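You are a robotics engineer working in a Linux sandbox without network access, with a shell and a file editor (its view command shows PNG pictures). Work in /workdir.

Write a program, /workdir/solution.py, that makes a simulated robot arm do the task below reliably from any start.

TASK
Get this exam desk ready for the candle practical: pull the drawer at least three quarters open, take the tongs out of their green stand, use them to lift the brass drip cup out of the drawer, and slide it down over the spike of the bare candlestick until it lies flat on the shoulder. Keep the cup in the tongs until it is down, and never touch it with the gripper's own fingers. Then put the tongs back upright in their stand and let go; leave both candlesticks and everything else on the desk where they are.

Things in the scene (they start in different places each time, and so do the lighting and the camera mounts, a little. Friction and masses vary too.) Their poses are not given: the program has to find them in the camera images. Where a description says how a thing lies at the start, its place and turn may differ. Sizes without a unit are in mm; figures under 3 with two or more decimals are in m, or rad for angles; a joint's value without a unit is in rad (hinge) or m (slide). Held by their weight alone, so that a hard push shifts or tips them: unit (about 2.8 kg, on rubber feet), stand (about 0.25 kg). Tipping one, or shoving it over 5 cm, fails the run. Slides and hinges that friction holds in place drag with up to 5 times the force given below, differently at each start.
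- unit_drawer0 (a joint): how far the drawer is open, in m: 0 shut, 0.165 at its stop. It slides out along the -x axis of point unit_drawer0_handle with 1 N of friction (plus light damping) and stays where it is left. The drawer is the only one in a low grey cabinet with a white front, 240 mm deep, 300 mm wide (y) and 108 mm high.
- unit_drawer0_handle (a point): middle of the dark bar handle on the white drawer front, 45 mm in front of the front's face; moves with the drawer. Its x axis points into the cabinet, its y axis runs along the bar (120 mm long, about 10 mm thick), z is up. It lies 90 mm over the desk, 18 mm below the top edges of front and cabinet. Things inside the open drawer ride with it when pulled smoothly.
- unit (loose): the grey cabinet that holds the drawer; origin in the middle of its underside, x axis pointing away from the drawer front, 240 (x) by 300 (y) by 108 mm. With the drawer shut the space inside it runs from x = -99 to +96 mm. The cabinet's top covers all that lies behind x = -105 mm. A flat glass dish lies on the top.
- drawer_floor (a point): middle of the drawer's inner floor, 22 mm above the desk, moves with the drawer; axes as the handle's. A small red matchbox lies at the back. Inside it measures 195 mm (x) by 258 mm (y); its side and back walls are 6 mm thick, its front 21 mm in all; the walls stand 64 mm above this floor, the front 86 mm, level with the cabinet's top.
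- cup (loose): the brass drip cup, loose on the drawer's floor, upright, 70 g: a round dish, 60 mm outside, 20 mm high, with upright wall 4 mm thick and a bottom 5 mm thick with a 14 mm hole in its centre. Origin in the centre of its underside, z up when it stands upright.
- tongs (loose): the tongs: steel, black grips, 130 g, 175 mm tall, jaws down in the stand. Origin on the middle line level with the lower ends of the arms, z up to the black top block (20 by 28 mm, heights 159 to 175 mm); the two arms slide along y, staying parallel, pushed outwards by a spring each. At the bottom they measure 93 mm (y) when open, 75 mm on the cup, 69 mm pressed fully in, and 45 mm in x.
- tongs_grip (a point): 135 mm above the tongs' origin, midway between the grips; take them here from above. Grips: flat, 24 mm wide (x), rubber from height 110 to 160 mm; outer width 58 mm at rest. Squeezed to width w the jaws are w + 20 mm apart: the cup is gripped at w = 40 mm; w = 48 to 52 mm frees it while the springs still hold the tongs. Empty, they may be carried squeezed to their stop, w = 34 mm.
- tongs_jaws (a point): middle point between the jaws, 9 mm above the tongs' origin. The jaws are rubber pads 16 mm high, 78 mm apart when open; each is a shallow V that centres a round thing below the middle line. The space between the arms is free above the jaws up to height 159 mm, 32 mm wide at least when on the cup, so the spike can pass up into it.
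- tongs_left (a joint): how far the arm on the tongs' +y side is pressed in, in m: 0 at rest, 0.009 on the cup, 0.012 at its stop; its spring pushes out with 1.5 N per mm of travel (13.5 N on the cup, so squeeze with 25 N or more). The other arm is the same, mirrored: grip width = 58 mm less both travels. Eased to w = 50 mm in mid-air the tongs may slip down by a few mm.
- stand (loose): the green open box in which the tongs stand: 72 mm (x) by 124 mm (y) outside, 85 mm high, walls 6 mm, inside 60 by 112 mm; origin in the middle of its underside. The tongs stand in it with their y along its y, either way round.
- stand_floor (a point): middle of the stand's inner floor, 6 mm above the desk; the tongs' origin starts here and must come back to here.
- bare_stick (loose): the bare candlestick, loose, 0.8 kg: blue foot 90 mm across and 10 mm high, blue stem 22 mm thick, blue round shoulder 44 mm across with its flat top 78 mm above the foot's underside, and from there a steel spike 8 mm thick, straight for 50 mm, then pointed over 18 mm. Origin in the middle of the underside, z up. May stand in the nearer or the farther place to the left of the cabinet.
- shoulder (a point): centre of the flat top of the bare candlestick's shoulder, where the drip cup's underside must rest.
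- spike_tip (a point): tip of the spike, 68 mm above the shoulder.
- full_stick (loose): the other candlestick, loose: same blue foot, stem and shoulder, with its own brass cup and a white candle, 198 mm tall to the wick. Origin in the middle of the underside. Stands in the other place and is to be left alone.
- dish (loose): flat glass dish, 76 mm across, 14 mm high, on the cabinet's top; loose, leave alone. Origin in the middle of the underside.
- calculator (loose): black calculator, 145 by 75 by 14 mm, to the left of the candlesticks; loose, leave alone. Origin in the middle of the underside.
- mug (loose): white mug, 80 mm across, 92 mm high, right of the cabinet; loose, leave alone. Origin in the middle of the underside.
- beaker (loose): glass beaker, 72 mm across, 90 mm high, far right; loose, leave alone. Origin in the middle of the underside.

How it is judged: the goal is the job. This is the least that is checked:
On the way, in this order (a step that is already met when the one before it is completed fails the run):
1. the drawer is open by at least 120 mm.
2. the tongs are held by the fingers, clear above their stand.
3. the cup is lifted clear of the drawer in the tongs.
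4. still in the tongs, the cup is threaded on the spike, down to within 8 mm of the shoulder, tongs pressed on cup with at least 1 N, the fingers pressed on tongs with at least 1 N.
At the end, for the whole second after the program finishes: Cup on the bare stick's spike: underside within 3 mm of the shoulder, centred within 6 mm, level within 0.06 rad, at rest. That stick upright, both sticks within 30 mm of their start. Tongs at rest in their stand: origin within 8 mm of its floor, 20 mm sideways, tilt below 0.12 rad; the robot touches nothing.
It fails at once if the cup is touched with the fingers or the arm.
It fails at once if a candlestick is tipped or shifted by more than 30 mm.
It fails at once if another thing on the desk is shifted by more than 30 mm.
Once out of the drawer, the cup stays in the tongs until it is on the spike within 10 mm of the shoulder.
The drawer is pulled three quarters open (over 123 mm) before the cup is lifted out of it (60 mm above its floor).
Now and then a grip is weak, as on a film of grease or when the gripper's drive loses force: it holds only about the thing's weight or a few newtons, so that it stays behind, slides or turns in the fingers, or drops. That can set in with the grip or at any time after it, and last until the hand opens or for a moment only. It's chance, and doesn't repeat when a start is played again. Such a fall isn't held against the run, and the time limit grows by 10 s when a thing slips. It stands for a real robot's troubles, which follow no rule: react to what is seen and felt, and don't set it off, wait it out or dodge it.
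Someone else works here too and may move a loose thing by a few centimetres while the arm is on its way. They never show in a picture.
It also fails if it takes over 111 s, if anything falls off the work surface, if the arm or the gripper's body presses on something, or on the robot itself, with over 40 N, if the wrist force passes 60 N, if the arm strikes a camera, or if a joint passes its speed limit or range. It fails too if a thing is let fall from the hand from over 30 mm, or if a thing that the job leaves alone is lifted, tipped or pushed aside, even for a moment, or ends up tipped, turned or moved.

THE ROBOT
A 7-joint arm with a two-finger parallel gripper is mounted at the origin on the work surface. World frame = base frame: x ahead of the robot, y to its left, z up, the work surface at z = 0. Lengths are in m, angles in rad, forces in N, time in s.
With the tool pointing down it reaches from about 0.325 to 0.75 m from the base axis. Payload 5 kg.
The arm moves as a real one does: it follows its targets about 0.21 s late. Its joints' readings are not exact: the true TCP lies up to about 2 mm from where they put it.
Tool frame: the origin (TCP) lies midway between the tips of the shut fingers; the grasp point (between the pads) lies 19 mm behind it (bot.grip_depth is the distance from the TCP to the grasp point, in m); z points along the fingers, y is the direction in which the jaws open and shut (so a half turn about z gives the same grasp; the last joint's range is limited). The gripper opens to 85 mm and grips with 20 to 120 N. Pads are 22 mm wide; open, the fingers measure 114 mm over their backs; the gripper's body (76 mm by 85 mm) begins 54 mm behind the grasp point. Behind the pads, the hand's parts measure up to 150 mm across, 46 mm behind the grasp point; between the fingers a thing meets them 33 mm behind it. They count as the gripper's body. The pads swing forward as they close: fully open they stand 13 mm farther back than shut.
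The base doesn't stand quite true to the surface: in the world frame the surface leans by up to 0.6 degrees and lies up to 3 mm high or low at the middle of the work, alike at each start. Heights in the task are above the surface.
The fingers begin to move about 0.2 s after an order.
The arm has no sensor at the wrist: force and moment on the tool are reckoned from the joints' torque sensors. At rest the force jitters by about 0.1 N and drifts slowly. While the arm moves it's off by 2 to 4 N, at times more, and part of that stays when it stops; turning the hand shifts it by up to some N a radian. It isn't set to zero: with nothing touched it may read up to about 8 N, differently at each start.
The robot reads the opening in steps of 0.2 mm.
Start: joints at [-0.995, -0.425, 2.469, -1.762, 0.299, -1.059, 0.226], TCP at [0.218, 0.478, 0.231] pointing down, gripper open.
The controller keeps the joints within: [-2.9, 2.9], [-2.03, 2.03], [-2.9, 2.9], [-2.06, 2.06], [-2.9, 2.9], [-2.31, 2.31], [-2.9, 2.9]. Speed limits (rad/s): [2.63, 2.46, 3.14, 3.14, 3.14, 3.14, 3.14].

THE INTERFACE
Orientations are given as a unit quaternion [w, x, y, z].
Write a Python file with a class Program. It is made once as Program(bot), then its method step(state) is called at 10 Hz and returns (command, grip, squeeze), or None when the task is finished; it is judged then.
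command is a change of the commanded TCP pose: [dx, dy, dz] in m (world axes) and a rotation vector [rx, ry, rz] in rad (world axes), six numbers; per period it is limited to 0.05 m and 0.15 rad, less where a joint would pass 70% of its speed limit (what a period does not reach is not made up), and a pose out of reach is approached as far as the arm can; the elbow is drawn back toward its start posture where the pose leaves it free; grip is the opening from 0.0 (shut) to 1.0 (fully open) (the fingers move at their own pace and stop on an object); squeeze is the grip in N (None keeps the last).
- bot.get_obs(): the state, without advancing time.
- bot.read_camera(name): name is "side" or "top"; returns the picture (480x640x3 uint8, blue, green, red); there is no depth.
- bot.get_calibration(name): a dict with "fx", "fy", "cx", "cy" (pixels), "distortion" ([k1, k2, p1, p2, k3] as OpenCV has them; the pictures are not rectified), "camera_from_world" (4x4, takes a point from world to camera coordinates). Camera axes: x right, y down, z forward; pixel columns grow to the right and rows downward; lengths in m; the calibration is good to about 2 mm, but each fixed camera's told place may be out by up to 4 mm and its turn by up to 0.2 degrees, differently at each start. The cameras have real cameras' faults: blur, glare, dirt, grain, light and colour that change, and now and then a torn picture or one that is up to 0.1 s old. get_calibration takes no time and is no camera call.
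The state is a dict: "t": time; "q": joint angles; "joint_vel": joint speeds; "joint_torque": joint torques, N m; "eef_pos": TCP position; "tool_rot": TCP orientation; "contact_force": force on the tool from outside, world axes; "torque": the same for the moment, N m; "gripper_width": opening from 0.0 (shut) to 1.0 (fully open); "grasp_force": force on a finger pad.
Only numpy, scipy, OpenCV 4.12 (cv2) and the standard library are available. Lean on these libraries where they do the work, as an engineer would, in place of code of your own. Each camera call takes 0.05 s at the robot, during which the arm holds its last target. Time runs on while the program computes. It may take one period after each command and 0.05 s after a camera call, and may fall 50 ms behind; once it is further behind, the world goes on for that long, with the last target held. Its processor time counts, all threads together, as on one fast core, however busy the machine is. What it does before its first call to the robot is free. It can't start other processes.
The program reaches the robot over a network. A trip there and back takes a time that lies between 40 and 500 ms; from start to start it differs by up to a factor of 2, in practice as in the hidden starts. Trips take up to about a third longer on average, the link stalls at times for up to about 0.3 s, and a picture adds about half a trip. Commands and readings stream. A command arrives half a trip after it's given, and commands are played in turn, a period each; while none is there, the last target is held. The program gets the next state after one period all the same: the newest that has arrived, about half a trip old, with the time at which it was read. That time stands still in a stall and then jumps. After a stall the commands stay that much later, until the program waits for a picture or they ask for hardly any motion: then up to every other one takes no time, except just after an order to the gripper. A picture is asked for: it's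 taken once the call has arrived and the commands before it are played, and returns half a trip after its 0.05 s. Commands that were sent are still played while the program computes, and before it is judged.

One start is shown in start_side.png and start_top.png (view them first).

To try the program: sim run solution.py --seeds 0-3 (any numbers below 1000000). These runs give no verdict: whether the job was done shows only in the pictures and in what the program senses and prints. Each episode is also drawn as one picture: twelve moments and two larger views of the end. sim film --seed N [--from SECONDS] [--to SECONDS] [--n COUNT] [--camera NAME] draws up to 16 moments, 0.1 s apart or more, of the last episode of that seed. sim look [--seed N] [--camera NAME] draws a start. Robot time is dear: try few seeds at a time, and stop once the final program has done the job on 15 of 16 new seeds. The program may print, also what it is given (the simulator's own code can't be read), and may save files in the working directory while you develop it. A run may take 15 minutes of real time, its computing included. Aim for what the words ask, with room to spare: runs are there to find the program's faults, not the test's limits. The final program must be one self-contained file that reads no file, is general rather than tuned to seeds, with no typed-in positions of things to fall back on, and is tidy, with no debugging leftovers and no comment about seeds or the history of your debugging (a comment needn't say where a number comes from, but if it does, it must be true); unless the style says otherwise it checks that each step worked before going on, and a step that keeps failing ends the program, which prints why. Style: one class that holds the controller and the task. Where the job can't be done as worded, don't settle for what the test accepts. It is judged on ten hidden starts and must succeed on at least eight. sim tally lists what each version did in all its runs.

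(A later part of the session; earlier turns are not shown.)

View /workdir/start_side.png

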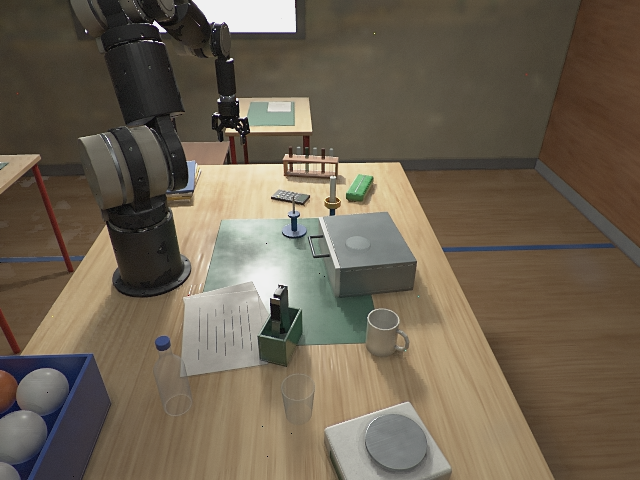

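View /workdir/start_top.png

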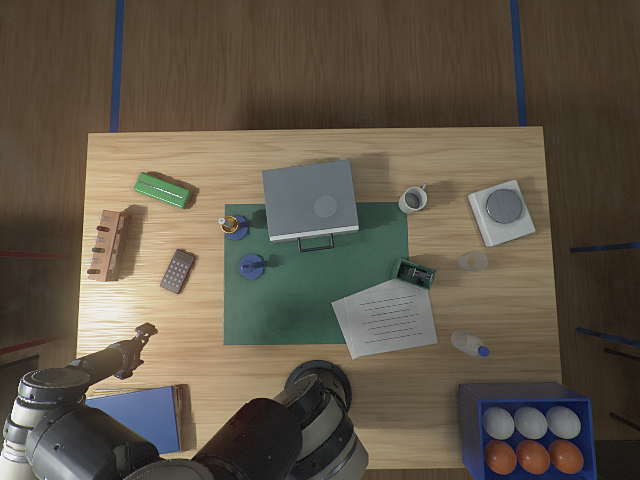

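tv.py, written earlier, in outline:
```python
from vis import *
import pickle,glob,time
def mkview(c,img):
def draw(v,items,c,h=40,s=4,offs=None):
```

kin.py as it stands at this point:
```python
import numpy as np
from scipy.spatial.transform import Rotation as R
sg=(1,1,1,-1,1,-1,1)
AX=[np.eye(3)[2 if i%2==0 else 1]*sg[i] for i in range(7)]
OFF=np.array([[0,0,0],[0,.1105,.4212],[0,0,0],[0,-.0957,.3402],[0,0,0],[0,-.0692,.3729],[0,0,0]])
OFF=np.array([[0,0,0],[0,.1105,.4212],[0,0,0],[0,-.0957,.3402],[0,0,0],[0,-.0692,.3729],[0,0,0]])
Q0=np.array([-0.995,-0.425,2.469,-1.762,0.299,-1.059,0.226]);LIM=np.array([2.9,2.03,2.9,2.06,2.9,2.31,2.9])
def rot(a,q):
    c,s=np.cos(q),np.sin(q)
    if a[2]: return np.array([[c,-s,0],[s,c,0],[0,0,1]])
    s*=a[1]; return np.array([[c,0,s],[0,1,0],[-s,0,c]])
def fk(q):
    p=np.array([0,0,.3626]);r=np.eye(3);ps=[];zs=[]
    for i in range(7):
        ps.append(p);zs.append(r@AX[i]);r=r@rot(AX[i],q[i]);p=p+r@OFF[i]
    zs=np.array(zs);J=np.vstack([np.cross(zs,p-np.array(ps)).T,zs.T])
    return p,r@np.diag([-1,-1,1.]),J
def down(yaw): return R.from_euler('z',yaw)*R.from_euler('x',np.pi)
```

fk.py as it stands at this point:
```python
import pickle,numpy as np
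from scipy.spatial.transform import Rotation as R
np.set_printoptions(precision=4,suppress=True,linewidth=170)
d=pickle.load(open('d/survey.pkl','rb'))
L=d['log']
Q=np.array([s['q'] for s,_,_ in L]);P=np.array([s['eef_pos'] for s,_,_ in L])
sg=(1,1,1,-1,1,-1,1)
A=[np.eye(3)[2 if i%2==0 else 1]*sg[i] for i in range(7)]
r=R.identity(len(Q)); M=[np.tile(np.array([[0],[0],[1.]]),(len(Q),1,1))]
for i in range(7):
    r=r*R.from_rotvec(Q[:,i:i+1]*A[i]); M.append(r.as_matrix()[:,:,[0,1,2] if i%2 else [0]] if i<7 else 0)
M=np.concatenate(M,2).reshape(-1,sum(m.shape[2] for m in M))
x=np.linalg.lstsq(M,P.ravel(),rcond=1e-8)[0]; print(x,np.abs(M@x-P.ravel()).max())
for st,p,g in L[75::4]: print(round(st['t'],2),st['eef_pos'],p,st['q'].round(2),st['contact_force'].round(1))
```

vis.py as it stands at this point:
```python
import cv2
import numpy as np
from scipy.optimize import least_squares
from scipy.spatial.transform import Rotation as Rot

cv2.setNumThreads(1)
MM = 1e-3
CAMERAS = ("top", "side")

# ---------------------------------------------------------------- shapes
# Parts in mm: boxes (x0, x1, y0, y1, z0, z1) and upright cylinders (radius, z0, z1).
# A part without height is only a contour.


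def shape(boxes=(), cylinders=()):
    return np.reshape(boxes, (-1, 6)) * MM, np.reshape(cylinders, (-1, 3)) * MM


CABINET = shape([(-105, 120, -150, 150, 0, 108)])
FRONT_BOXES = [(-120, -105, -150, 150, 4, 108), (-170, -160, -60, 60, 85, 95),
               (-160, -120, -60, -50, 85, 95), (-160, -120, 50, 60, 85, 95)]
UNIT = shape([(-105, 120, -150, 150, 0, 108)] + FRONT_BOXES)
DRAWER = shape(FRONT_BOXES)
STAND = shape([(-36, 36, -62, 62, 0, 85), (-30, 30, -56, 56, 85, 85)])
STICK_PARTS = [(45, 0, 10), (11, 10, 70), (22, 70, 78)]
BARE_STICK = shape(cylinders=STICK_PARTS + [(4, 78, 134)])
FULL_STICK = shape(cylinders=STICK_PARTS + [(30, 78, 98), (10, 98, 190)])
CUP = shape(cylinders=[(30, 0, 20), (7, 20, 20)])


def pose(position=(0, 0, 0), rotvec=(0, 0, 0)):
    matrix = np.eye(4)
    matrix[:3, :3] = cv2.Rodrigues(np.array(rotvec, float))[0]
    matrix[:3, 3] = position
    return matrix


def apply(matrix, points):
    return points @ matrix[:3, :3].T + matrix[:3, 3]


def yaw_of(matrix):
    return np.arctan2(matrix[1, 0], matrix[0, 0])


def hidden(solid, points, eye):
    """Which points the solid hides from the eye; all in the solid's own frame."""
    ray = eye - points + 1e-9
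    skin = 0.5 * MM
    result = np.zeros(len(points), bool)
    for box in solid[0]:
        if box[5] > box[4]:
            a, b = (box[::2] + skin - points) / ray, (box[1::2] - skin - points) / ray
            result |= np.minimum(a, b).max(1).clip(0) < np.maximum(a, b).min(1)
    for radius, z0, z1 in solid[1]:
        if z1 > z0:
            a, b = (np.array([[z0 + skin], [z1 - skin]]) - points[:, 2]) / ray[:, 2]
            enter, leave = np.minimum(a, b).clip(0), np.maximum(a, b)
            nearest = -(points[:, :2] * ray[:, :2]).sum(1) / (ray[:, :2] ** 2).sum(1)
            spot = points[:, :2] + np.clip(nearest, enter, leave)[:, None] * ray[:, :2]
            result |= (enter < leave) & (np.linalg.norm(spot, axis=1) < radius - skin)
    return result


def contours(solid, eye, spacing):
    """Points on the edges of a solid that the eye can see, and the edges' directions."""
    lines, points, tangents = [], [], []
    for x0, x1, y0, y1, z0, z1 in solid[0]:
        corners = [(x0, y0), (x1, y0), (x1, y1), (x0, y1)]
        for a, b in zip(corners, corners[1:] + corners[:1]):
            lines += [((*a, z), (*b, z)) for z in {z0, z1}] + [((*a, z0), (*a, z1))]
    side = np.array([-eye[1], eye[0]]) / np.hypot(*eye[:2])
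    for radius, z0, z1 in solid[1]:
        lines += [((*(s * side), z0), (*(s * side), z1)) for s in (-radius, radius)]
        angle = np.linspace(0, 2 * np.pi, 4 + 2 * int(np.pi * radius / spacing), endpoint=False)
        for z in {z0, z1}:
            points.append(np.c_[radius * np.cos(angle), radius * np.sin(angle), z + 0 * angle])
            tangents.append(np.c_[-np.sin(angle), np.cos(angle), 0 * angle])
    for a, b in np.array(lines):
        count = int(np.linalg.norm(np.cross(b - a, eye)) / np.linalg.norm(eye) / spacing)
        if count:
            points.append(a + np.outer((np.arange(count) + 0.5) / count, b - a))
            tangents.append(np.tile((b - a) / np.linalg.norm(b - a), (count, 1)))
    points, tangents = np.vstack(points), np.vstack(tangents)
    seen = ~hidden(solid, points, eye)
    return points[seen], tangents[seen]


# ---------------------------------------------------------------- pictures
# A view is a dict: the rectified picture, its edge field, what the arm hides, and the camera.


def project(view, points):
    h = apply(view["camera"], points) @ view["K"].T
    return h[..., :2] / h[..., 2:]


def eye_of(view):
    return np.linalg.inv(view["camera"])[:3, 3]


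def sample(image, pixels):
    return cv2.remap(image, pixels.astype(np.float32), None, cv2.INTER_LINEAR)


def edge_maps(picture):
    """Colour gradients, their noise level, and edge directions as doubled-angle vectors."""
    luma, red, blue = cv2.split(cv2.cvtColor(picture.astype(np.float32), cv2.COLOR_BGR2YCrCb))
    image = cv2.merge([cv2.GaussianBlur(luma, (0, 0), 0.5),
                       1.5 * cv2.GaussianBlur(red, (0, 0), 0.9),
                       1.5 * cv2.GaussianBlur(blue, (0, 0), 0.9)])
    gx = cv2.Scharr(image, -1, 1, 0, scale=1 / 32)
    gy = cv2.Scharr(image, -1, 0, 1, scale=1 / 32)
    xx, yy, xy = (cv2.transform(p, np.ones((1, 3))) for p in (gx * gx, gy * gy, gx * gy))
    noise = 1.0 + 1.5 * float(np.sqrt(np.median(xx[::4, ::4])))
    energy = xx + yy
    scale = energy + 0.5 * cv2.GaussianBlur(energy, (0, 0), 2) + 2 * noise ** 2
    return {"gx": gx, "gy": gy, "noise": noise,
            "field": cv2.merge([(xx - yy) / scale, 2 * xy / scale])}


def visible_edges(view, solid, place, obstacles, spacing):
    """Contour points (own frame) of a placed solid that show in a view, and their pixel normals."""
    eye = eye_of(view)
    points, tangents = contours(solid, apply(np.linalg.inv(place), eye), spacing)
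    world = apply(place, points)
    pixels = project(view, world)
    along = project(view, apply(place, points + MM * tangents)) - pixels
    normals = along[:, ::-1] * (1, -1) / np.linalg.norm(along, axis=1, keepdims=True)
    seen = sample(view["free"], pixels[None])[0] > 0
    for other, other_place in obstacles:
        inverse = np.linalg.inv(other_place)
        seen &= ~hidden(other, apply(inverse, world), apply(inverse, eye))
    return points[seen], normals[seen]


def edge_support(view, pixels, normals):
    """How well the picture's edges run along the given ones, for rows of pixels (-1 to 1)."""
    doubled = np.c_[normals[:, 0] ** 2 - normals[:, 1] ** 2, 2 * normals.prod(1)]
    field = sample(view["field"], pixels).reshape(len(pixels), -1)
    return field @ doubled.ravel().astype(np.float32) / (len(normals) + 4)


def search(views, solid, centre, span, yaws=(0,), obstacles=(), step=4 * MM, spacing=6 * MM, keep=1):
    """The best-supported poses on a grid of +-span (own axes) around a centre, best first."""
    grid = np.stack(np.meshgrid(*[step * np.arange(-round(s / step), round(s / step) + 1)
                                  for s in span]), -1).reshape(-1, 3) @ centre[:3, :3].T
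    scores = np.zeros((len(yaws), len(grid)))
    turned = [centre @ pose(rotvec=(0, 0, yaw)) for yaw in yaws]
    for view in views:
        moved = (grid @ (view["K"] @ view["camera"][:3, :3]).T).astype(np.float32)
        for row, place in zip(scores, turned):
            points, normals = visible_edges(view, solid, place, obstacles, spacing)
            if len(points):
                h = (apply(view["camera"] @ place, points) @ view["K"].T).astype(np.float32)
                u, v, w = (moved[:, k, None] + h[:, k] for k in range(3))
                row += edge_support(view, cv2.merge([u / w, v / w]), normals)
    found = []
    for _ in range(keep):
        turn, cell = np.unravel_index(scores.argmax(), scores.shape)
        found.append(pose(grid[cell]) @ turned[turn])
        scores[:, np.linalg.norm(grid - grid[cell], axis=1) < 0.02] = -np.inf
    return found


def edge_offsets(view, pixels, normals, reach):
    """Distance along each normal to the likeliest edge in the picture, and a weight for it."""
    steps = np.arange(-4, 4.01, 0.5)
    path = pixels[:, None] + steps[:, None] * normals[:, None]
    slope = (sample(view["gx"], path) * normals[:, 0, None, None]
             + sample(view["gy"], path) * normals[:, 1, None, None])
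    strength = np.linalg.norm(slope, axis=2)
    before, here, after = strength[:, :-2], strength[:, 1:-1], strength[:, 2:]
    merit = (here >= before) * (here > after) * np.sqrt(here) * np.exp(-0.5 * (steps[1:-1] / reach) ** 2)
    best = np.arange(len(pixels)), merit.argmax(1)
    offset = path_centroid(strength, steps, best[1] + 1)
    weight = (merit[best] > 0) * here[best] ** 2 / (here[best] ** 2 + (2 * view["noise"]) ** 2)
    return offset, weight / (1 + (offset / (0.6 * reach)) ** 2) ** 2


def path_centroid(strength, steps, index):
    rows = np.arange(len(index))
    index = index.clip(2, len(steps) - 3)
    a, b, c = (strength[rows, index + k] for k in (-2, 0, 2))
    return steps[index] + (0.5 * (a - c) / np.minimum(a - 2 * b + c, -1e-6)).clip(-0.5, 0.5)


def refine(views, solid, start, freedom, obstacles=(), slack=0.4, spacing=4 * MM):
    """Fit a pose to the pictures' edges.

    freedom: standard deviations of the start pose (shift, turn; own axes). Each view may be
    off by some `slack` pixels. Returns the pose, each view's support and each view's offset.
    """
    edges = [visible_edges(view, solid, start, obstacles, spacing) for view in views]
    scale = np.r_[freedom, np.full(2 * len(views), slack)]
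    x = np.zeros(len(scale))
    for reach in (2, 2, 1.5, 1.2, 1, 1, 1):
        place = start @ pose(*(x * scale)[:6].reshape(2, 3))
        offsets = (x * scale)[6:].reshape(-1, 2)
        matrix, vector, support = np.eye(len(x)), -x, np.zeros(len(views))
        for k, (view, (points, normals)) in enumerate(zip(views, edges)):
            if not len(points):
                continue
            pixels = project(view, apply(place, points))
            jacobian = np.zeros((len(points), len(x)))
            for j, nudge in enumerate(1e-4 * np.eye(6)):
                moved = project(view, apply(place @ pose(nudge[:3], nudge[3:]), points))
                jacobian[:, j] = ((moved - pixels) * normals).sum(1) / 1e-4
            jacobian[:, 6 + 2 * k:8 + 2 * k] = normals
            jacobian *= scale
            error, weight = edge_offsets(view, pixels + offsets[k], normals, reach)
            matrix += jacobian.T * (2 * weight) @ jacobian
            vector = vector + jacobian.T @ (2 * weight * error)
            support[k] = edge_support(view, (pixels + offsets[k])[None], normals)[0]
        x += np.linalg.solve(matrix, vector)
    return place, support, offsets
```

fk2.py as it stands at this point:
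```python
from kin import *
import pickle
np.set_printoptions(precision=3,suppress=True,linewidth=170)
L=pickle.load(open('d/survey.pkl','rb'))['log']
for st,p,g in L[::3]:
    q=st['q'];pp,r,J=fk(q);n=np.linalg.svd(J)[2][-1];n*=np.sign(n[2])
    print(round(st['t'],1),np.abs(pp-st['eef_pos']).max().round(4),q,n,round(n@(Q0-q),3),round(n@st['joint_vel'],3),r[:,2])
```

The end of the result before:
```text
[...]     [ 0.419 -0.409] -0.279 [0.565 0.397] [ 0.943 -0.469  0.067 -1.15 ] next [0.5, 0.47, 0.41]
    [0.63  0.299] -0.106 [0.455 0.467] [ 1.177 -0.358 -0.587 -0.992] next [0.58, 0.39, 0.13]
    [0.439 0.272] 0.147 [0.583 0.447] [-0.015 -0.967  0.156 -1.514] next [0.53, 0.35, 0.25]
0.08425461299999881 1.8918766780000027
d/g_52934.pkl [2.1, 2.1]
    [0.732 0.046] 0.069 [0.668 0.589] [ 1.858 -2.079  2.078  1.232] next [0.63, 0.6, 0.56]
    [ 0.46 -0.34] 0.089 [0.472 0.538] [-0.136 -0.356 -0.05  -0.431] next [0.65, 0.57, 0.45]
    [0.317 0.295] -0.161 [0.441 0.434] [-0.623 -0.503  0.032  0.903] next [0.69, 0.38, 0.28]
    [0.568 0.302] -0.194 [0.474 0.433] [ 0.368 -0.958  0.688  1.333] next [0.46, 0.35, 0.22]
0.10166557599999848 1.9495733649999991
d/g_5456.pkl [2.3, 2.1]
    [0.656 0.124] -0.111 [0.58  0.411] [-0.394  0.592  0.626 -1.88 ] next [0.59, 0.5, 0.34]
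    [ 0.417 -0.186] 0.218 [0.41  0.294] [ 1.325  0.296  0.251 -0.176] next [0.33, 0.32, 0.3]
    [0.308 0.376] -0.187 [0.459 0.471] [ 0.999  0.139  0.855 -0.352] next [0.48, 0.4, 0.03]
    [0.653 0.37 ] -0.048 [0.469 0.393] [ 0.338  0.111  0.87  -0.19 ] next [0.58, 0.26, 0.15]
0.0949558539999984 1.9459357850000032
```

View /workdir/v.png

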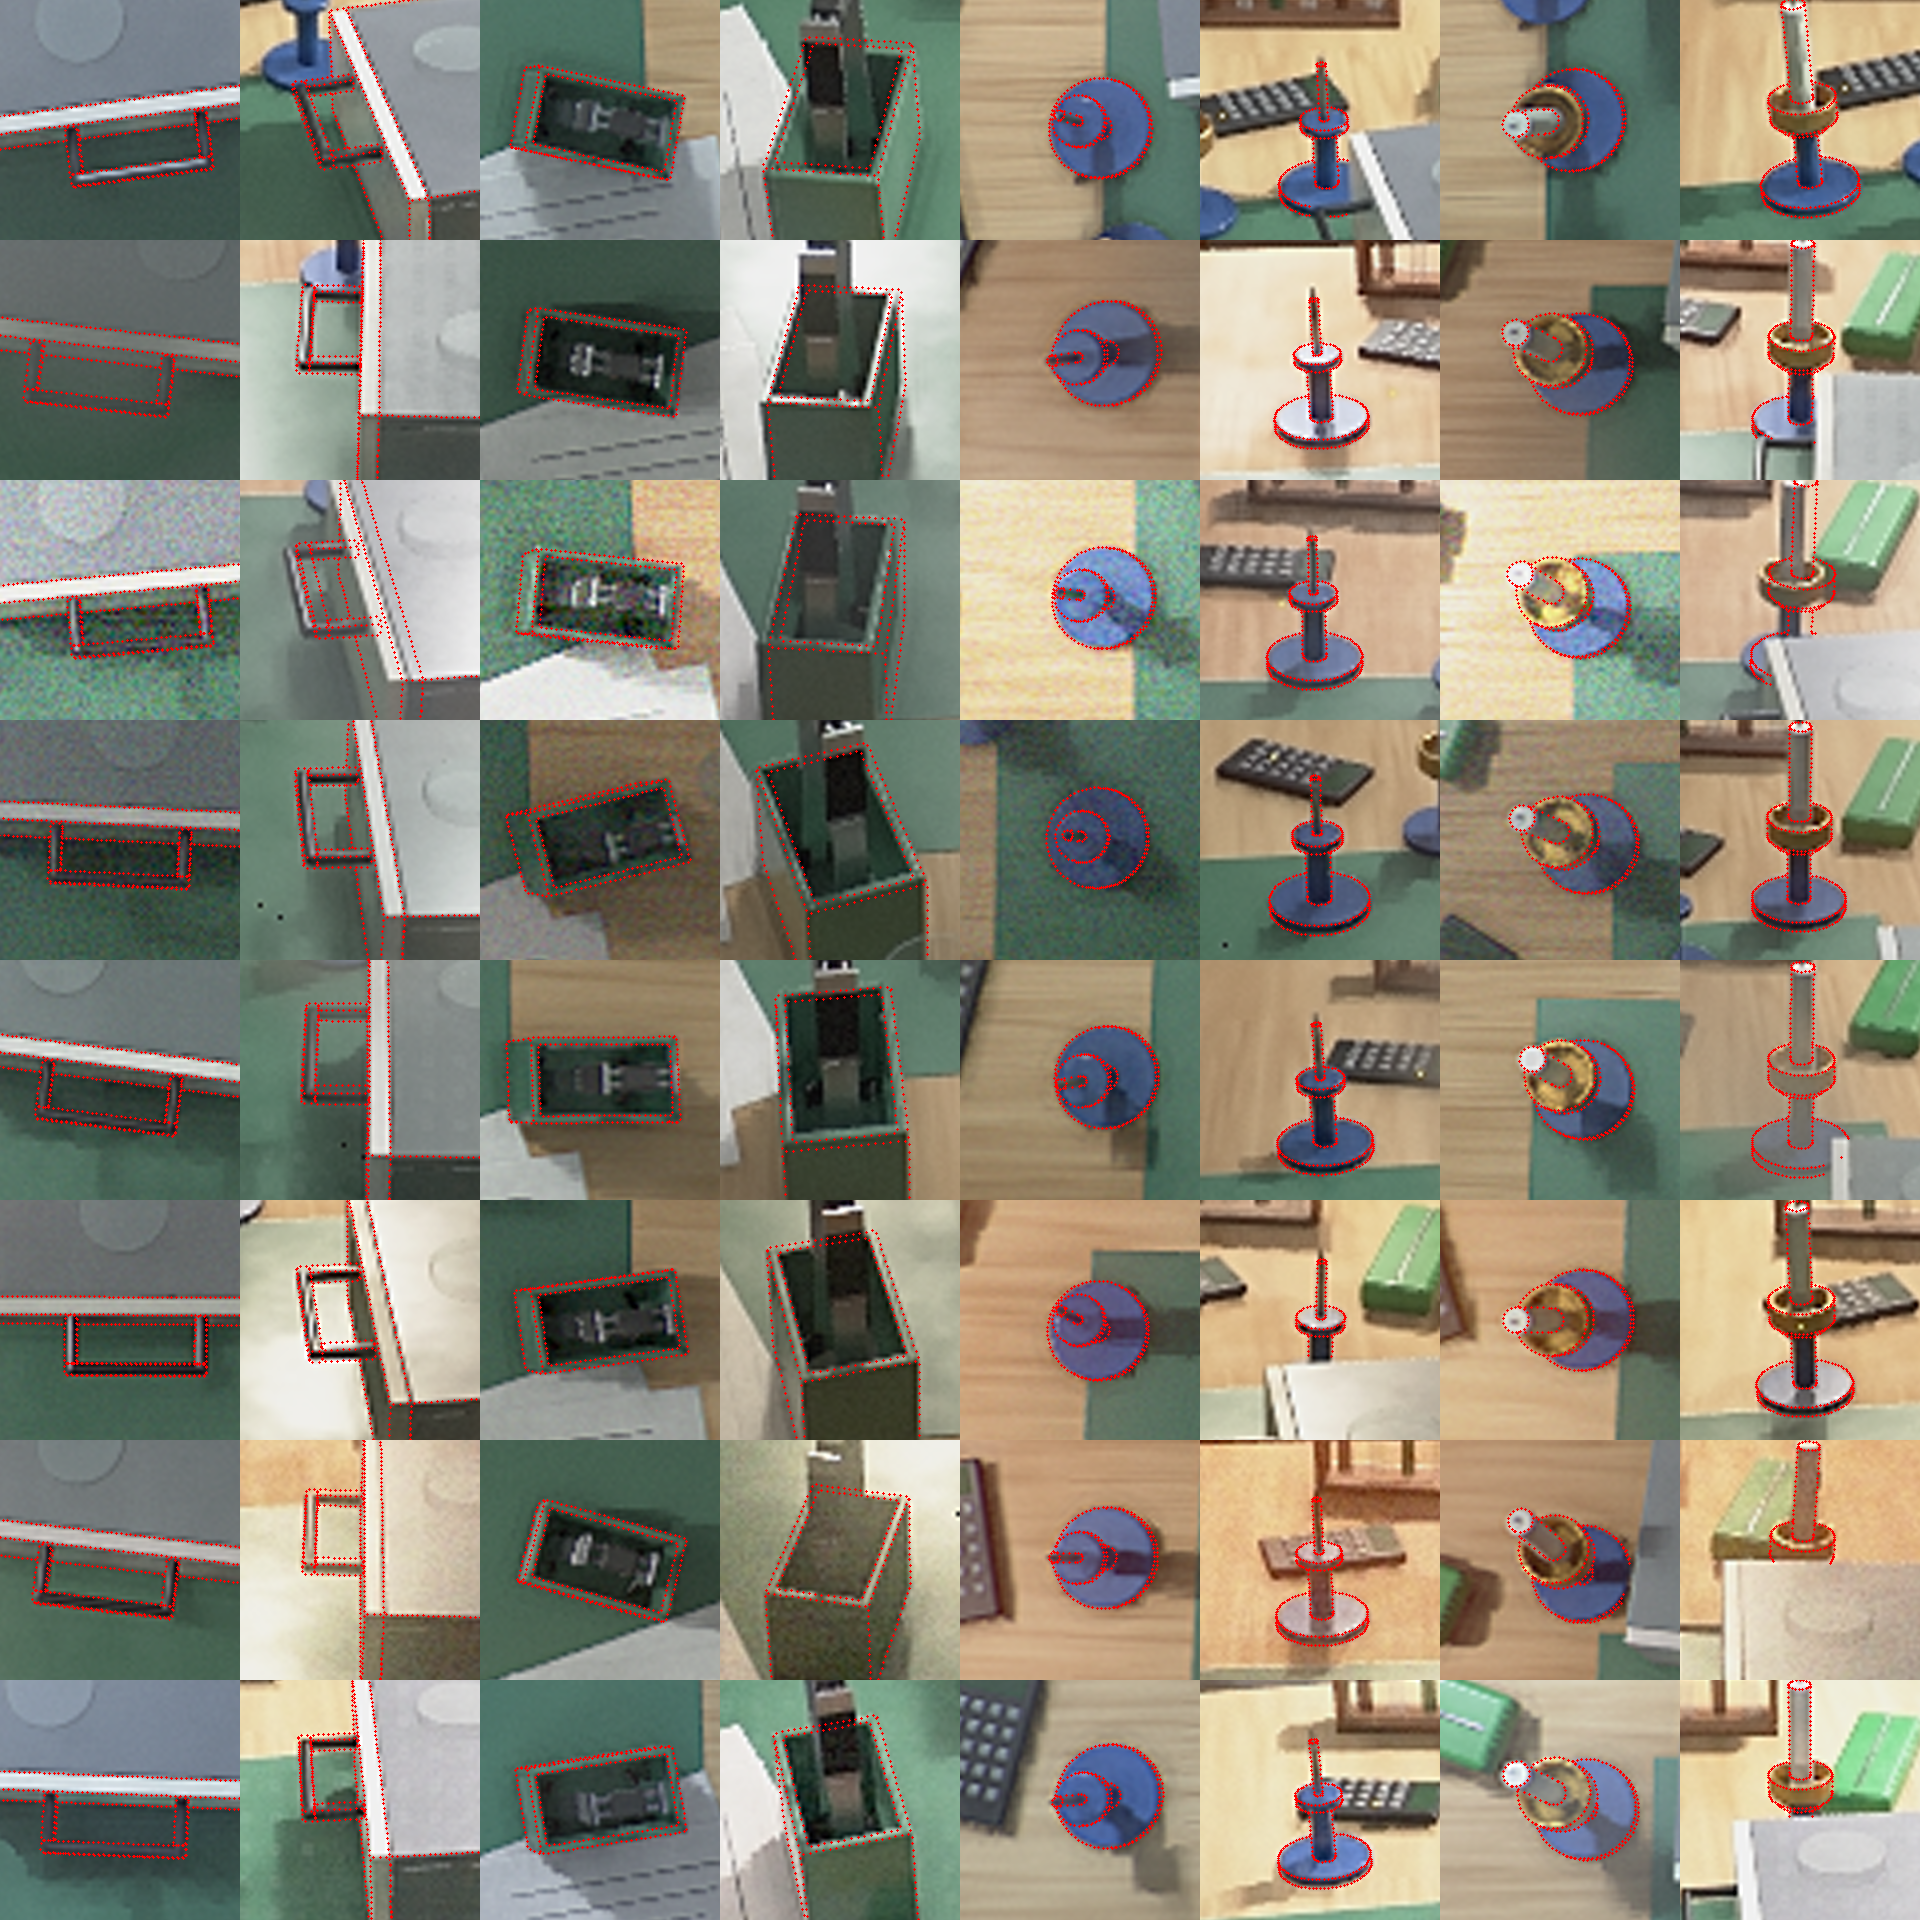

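```bash
cd /workdir; cat > outl.py <<'E'
from tv import *
from kin import fk,Q0
ds=[pickle.load(open(f,'rb')) for f in sorted(glob.glob('d/g*'))]
V=[[mkview(d['cal'][n],d['img'][n][0]) for n in CAMERAS] for d in ds]
o=ds[0]['obs'];T=pose(o['eef_pos'],Rot.from_quat(o['tool_rot'],scalar_first=True).as_rotvec())
g=np.arange(-120,120.1,.5)*MM;X,Y=np.meshgrid(g,g)
P=apply(T,np.stack([X,Y,X*0-.06],-1))
ims=[]
for v in V:
    im=sample(cv2.cvtColor(v[0]['im'],cv2.COLOR_BGR2GRAY).astype('f4'),project(v[0],P))
    lo,hi=np.percentile(im,(10,75));ims.append(((im-lo)/(hi-lo)).clip(0,1).astype('f4'))
ref=ims[0]
for it in range(3):
    sh=[]
    for im in ims:
        W=np.eye(2,3,dtype='f4');m=np.zeros(im.shape,'u1');m[50:-50,190:-50]=1
        _,W=cv2.findTransformECC(ref,im,W,cv2.MOTION_TRANSLATION,(3,100,1e-5),m,11);sh.append(W[:,2])
    sh=np.array(sh);sh-=sh.mean(0)
    ref=np.mean([cv2.warpAffine(im,np.c_[np.eye(2),-s],im.shape,borderMode=cv2.BORDER_REPLICATE) for im,s in zip(ims,sh)],0).astype('f4')
print(sh*.5,sh.std(0)*.5)
np.save('ref.npy',ref)
out=cv2.cvtColor((ref*255).astype('u1'),cv2.COLOR_GRAY2BGR)
c=max(cv2.findContours((ref<.55).astype('u1'),cv2.RETR_EXTERNAL,cv2.CHAIN_APPROX_NONE)[0],key=len)
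c=cv2.approxPolyDP(c,2,True)[:,0];print([(float(g[a]*1e3).__round__(1),float(g[b]*1e3).__round__(1)) for a,b in c])
cv2.polylines(out,[c],True,(0,0,255));out=cv2.resize(out,None,fx=2,fy=2)
# base
B=[]
g2=np.arange(-160,160,1)*MM;Y,X=np.meshgrid(-g2,-g2)
for k in (0,1):
    im=np.mean([sample(v[k]['im'].astype('f4'),project(v[k],np.stack([X,Y,X*0+.0],-1))) for v in V],0).astype('u1')
    im=cv2.resize((255*(im/255)**.6).astype('u1'),None,fx=3,fy=3,interpolation=cv2.INTER_CUBIC)
    for r in (100,120): cv2.circle(im,(481,481),r*3,(0,0,255))
    B.append(cv2.resize(im,(481,481),interpolation=cv2.INTER_AREA))
cv2.imwrite('v.png',np.hstack([out,np.vstack(B)]))
E
python3 outl.py
```

View /workdir/v.png

```text
[[ 3.465 -4.959]
 [ 3.513  3.012]
 [ 3.759  5.168]
 [ 1.337  0.193]
 [ 0.792 -1.784]
 [-2.37   1.199]
 [-1.214  0.726]
 [ 0.099  0.892]
 [-4.171 -0.341]
 [ 1.214  0.34 ]
 [-3.762 -1.982]
 [ 1.624  4.078]
 [ 0.33  -5.178]
 [-0.284  1.442]
 [-1.193  1.252]
 [-3.138 -4.057]] [2.438 2.895]
[(120.0, -120.0), (55.5, -120.0), (36.0, -94.0), (8.5, -93.5), (-9.0, -77.0), (-11.0, -72.5), (-11.0, -67.5), (-7.0, -64.0), (-7.0, -59.0), (-11.5, -55.5), (-13.5, -46.5), (-23.0, -31.0), (-22.0, -26.0), (-12.0, -24.5), (-5.0, -7.0), (-6.5, -1.0), (-6.0, 7.5), (-11.5, 26.0), (-9.0, 34.0), (-10.0, 40.5), (-12.0, 45.0), (-22.5, 56.5), (-22.5, 61.0), (-17.0, 65.5), (-12.0, 66.0), (-10.0, 70.5), (13.0, 71.5), (16.5, 69.0), (34.0, 46.5), (34.0, 38.5), (27.5, 37.0), (25.0, 34.0), (27.0, 24.0), (32.5, 12.5), (50.0, 2.0), (73.0, -18.5), (79.5, -26.5), (83.5, -38.0), (88.0, -44.5), (120.0, -75.5)]
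```

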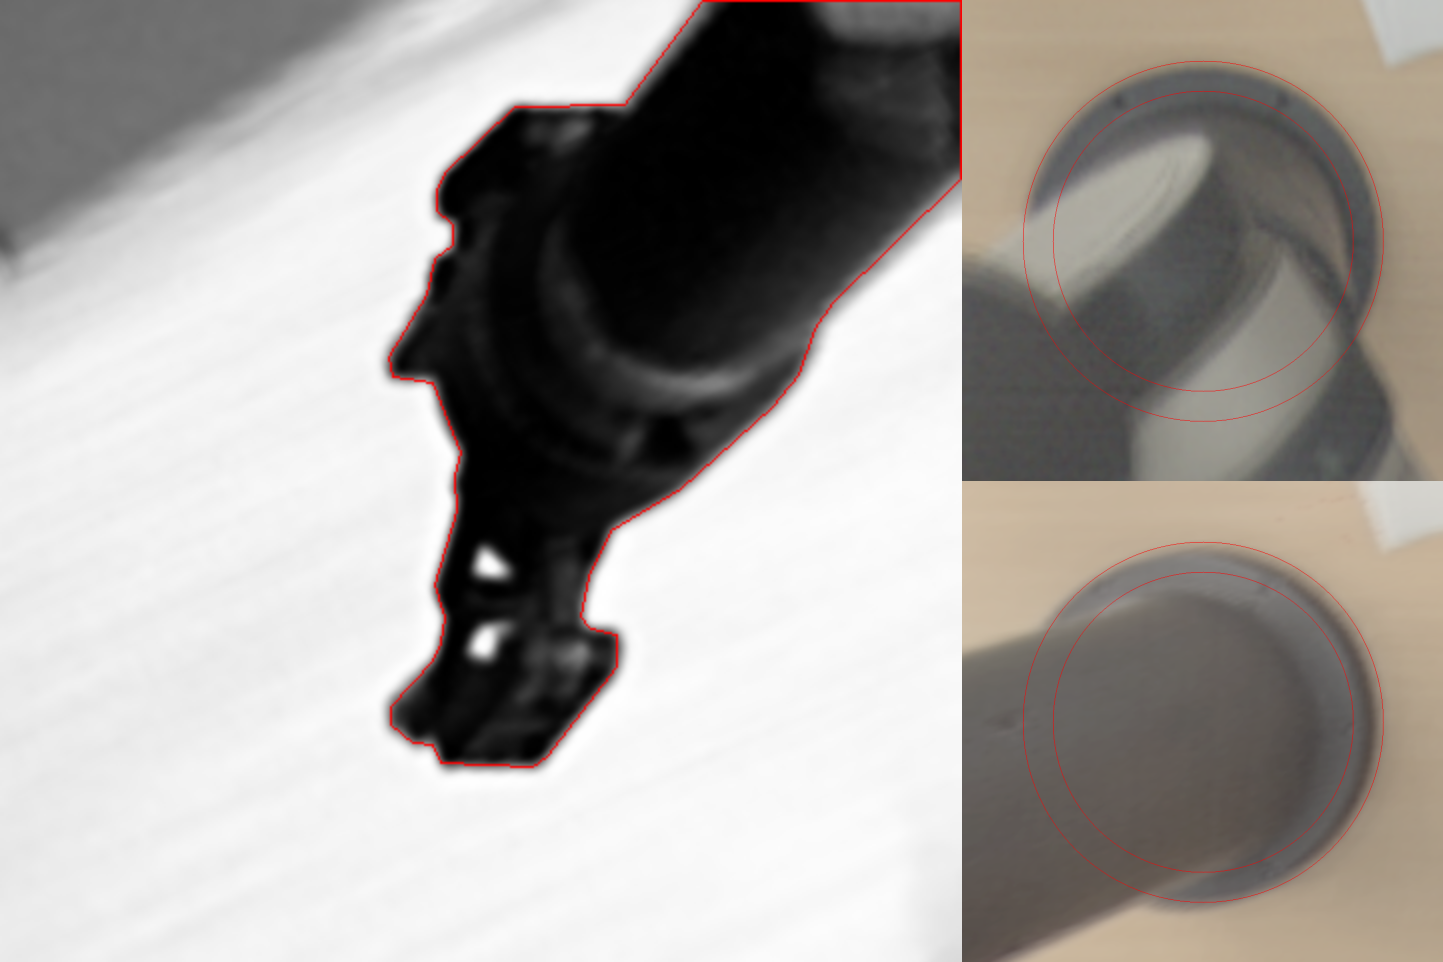

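```bash
cd /workdir; python3 - <<'E'
s=open('vis.py').read()
s=s.replace('''def shape(boxes=(), cylinders=()):
    return np.reshape(boxes, (-1, 6)) * MM, np.reshape(cylinders, (-1, 3)) * MM
''','''def shape(boxes=(), cylinders=(), path=()):
    return (np.reshape(boxes, (-1, 6)) * MM, np.reshape(cylinders, (-1, 3)) * MM,
            np.reshape(path, (-1, 3)) * MM)
''')
s=s.replace('''    lines, points, tangents = [], [], []
''','''    lines, points, tangents = list(zip(solid[2], solid[2][1:])), [], []
''')
s=s.replace('''CUP = shape(''','''BASE = shape(cylinders=[(118, 0, 10), (88, 10, 250)])
HAND = shape(path=[(x, y, -60) for x, y in [
    (36, -94), (8.5, -93.5), (-11, -74), (-11, -67), (-7, -61), (-11.5, -55.5), (-13.5, -46.5),
    (-23, -31), (-22, -26), (-12, -24.5), (-5, -7), (-6, 7.5), (-11.5, 26), (-9.5, 42),
    (-22.5, 56.5), (-22.5, 61), (-10, 70.5), (14.5, 71.5), (34, 46.5), (34, 38.5), (25, 35),
    (27, 24), (32.5, 12.5), (50, 2), (73, -18.5)]])
CUP = shape(''')
s=s.replace('''    x = np.zeros(len(scale))
    for reach in (2, 2, 1.5, 1.2, 1, 1, 1):''','''    x = np.zeros(len(scale))
    for k, (view, (points, normals)) in enumerate(zip(views, edges)):
        if len(points) and slack > 1:
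            shifts = np.mgrid[-5:5.1:0.5, -5:5.1:0.5].reshape(2, -1).T
            merit = edge_support(view, project(view, apply(start, points)) + shifts[:, None], normals)
            x[6 + 2 * k:8 + 2 * k] = shifts[np.argmax(merit - 0.003 * (shifts ** 2).sum(1))] / slack
    for reach in (1.5, 1.5, 1.2, 1, 1, 1):''')
s+='''

# ---------------------------------------------------------------- arm
JOINT_AXES = np.array([(0, 0, 1), (0, 1, 0), (0, 0, 1), (0, -1, 0), (0, 0, 1), (0, -1, 0), (0, 0, 1)])
LINKS = np.array([(0, 0, 0.3626), (0, 0.1105, 0.4212), (0, 0, 0), (0, -0.0957, 0.3402), (0, 0, 0),
                  (0, -0.0692, 0.3729), (0, 0, 0)])


def arm_frames(q):
    """The frame at the end of each link; the last one is the tool's."""
    frames = [np.eye(4)]
    for axis, angle, link in zip(JOINT_AXES, q, LINKS):
        frames.append(frames[-1] @ pose(rotvec=axis * angle) @ pose(link))
    return frames[1:-1] + [frames[-1] @ pose(rotvec=(0, 0, np.pi))]


def clear_of_arm(view, q):
    """Mask of the pixels that the arm does not cover."""
    frames = arm_frames(q)
    mask = np.full(view["gx"].shape[:2], 255, np.uint8)
    for link, a, b, radius in [
            (1, (0, -0.14, -0.42), (0, 0.03, -0.42), 0.12), (1, (0, 0, -0.42), (0, 0, 0), 0.09),
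            (3, (0, 0.12, -0.34), (0, 0, -0.34), 0.105), (3, (0, 0, -0.34), (0, 0, 0), 0.07),
            (5, (0, 0.10, -0.373), (0, -0.01, -0.373), 0.075), (5, (0, 0, -0.373), (0, 0, -0.09), 0.045),
            (6, (0, -0.04, -0.06), (0, 0.04, -0.06), 0.028)]:
        centres = apply(frames[link], np.linspace(a, b, 12))
        radii = radius * view["K"][0, 0] / apply(view["camera"], centres)[:, 2]
        for pixel, size in zip(project(view, centres), radii):
            cv2.circle(mask, (int(pixel[0]), int(pixel[1])), int(size), 0, -1)
    return mask
'''
open('vis.py','w').write(s)
E
cat > tb.py <<'E'
from tv import *
d=pickle.load(open('d/survey.pkl','rb'))
ims=[]
for im,o in d['shots'][:1]+d['shots'][2:]:
  r=[]
  for n in CAMERAS:
    v=mkview(d['cal'][n],im[n]);m=clear_of_arm(v,o['q']);i=v['im'].copy()
    cv2.drawContours(i,cv2.findContours(255-m,cv2.RETR_LIST,cv2.CHAIN_APPROX_NONE)[0],-1,(0,0,255));r.append(i[:,:480])
  ims.append(np.hstack(r))
cv2.imwrite('v.png',np.vstack([np.hstack(ims[i:i+2]) for i in (0,2,4)]))
print(arm_frames(o['q'])[-1],o['eef_pos'],Rot.from_quat(o['tool_rot'],scalar_first=True).as_matrix())
ds=[pickle.load(open(f,'rb')) for f in sorted(glob.glob('d/g*'))]
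V=[[mkview(d['cal'][n],d['img'][n][0]) for n in CAMERAS] for d in ds]
for vs,d in zip(V,ds):
    for v in vs: v['free']=clear_of_arm(v,d['obs']['q'])
for r in (114,116,118,120,122):
  for h in (6,9,12,15):
    B=shape(cylinders=[(r,0,h),(88,h,250)])
    res=[refine(vs,B,pose(),np.zeros(6),slack=2) for vs in V]
    print(r,h,np.mean([a[1] for a in res],0),np.mean([a[2].ravel() for a in res],0),np.std([a[2].ravel() for a in res],0))
E
python3 tb.py
```

View /workdir/v.png

```text
[[ 1.    -0.009 -0.017  0.609]
 [-0.007 -0.995  0.097  0.315]
 [-0.018 -0.097 -0.995  0.358]
 [ 0.     0.     0.     1.   ]] [0.609 0.315 0.358] [[ 1.    -0.009 -0.017]
 [-0.008 -0.995  0.097]
 [-0.018 -0.097 -0.995]]
114 6 [0.684 0.396] [ 0.664 -0.824 -0.082  1.541] [0.758 0.863 0.913 0.799]
114 9 [0.683 0.39 ] [ 0.645 -0.869  0.047  0.89 ] [0.762 0.86  0.887 0.788]
114 12 [0.68  0.394] [ 0.634 -0.886  0.056  0.792] [0.762 0.862 0.9   0.768]
114 15 [0.676 0.37 ] [ 0.614 -0.895  0.037  0.924] [0.759 0.854 0.85  0.794]
116 6 [0.701 0.44 ] [ 0.211 -0.389 -0.132  0.317] [0.753 0.857 0.978 0.802]
116 9 [0.699 0.444] [ 0.179 -0.48  -0.217  0.192] [0.749 0.86  0.902 0.797]
116 12 [0.694 0.428] [ 0.142 -0.562 -0.22   0.409] [0.746 0.869 0.941 0.818]
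116 15 [0.687 0.393] [ 0.099 -0.657 -0.106  0.941] [0.739 0.88  0.895 0.828]
118 6 [0.692 0.467] [-0.297 -0.028 -0.409 -0.237] [0.733 0.849 0.963 0.792]
118 9 [0.685 0.444] [-0.356 -0.186 -0.399 -0.099] [0.732 0.854 0.889 0.784]
118 12 [0.674 0.41 ] [-0.434 -0.387 -0.243  0.563] [0.73  0.86  0.864 0.568]
118 15 [0.662 0.374] [-0.522 -0.636 -0.018  1.695] [0.732 0.872 0.791 0.963]
120 6 [0.666 0.444] [-0.83   0.361 -0.448 -0.115] [0.729 0.841 0.764 0.819]
120 9 [0.656 0.399] [-0.899  0.174 -0.28   0.656] [0.727 0.838 0.613 0.982]
120 12 [0.644 0.378] [-0.987 -0.049 -0.061  1.778] [0.725 0.839 0.793 1.011]
120 15 [0.629 0.377] [-1.08  -0.302  0.217  2.76 ] [0.728 0.834 0.888 0.932]
122 6 [0.643 0.39 ] [-1.343  0.762 -0.785 -0.255] [0.729 0.841 0.779 0.855]
122 9 [0.632 0.35 ] [-1.403  0.59  -0.415  0.625] [0.73  0.832 0.63  0.771]
122 12 [0.619 0.344] [-1.488  0.378 -0.444  1.42 ] [0.727 0.83  0.797 1.016]
122 15 [0.604 0.343] [-1.574  0.161 -0.326  2.051] [0.723 0.823 0.742 1.328]
```

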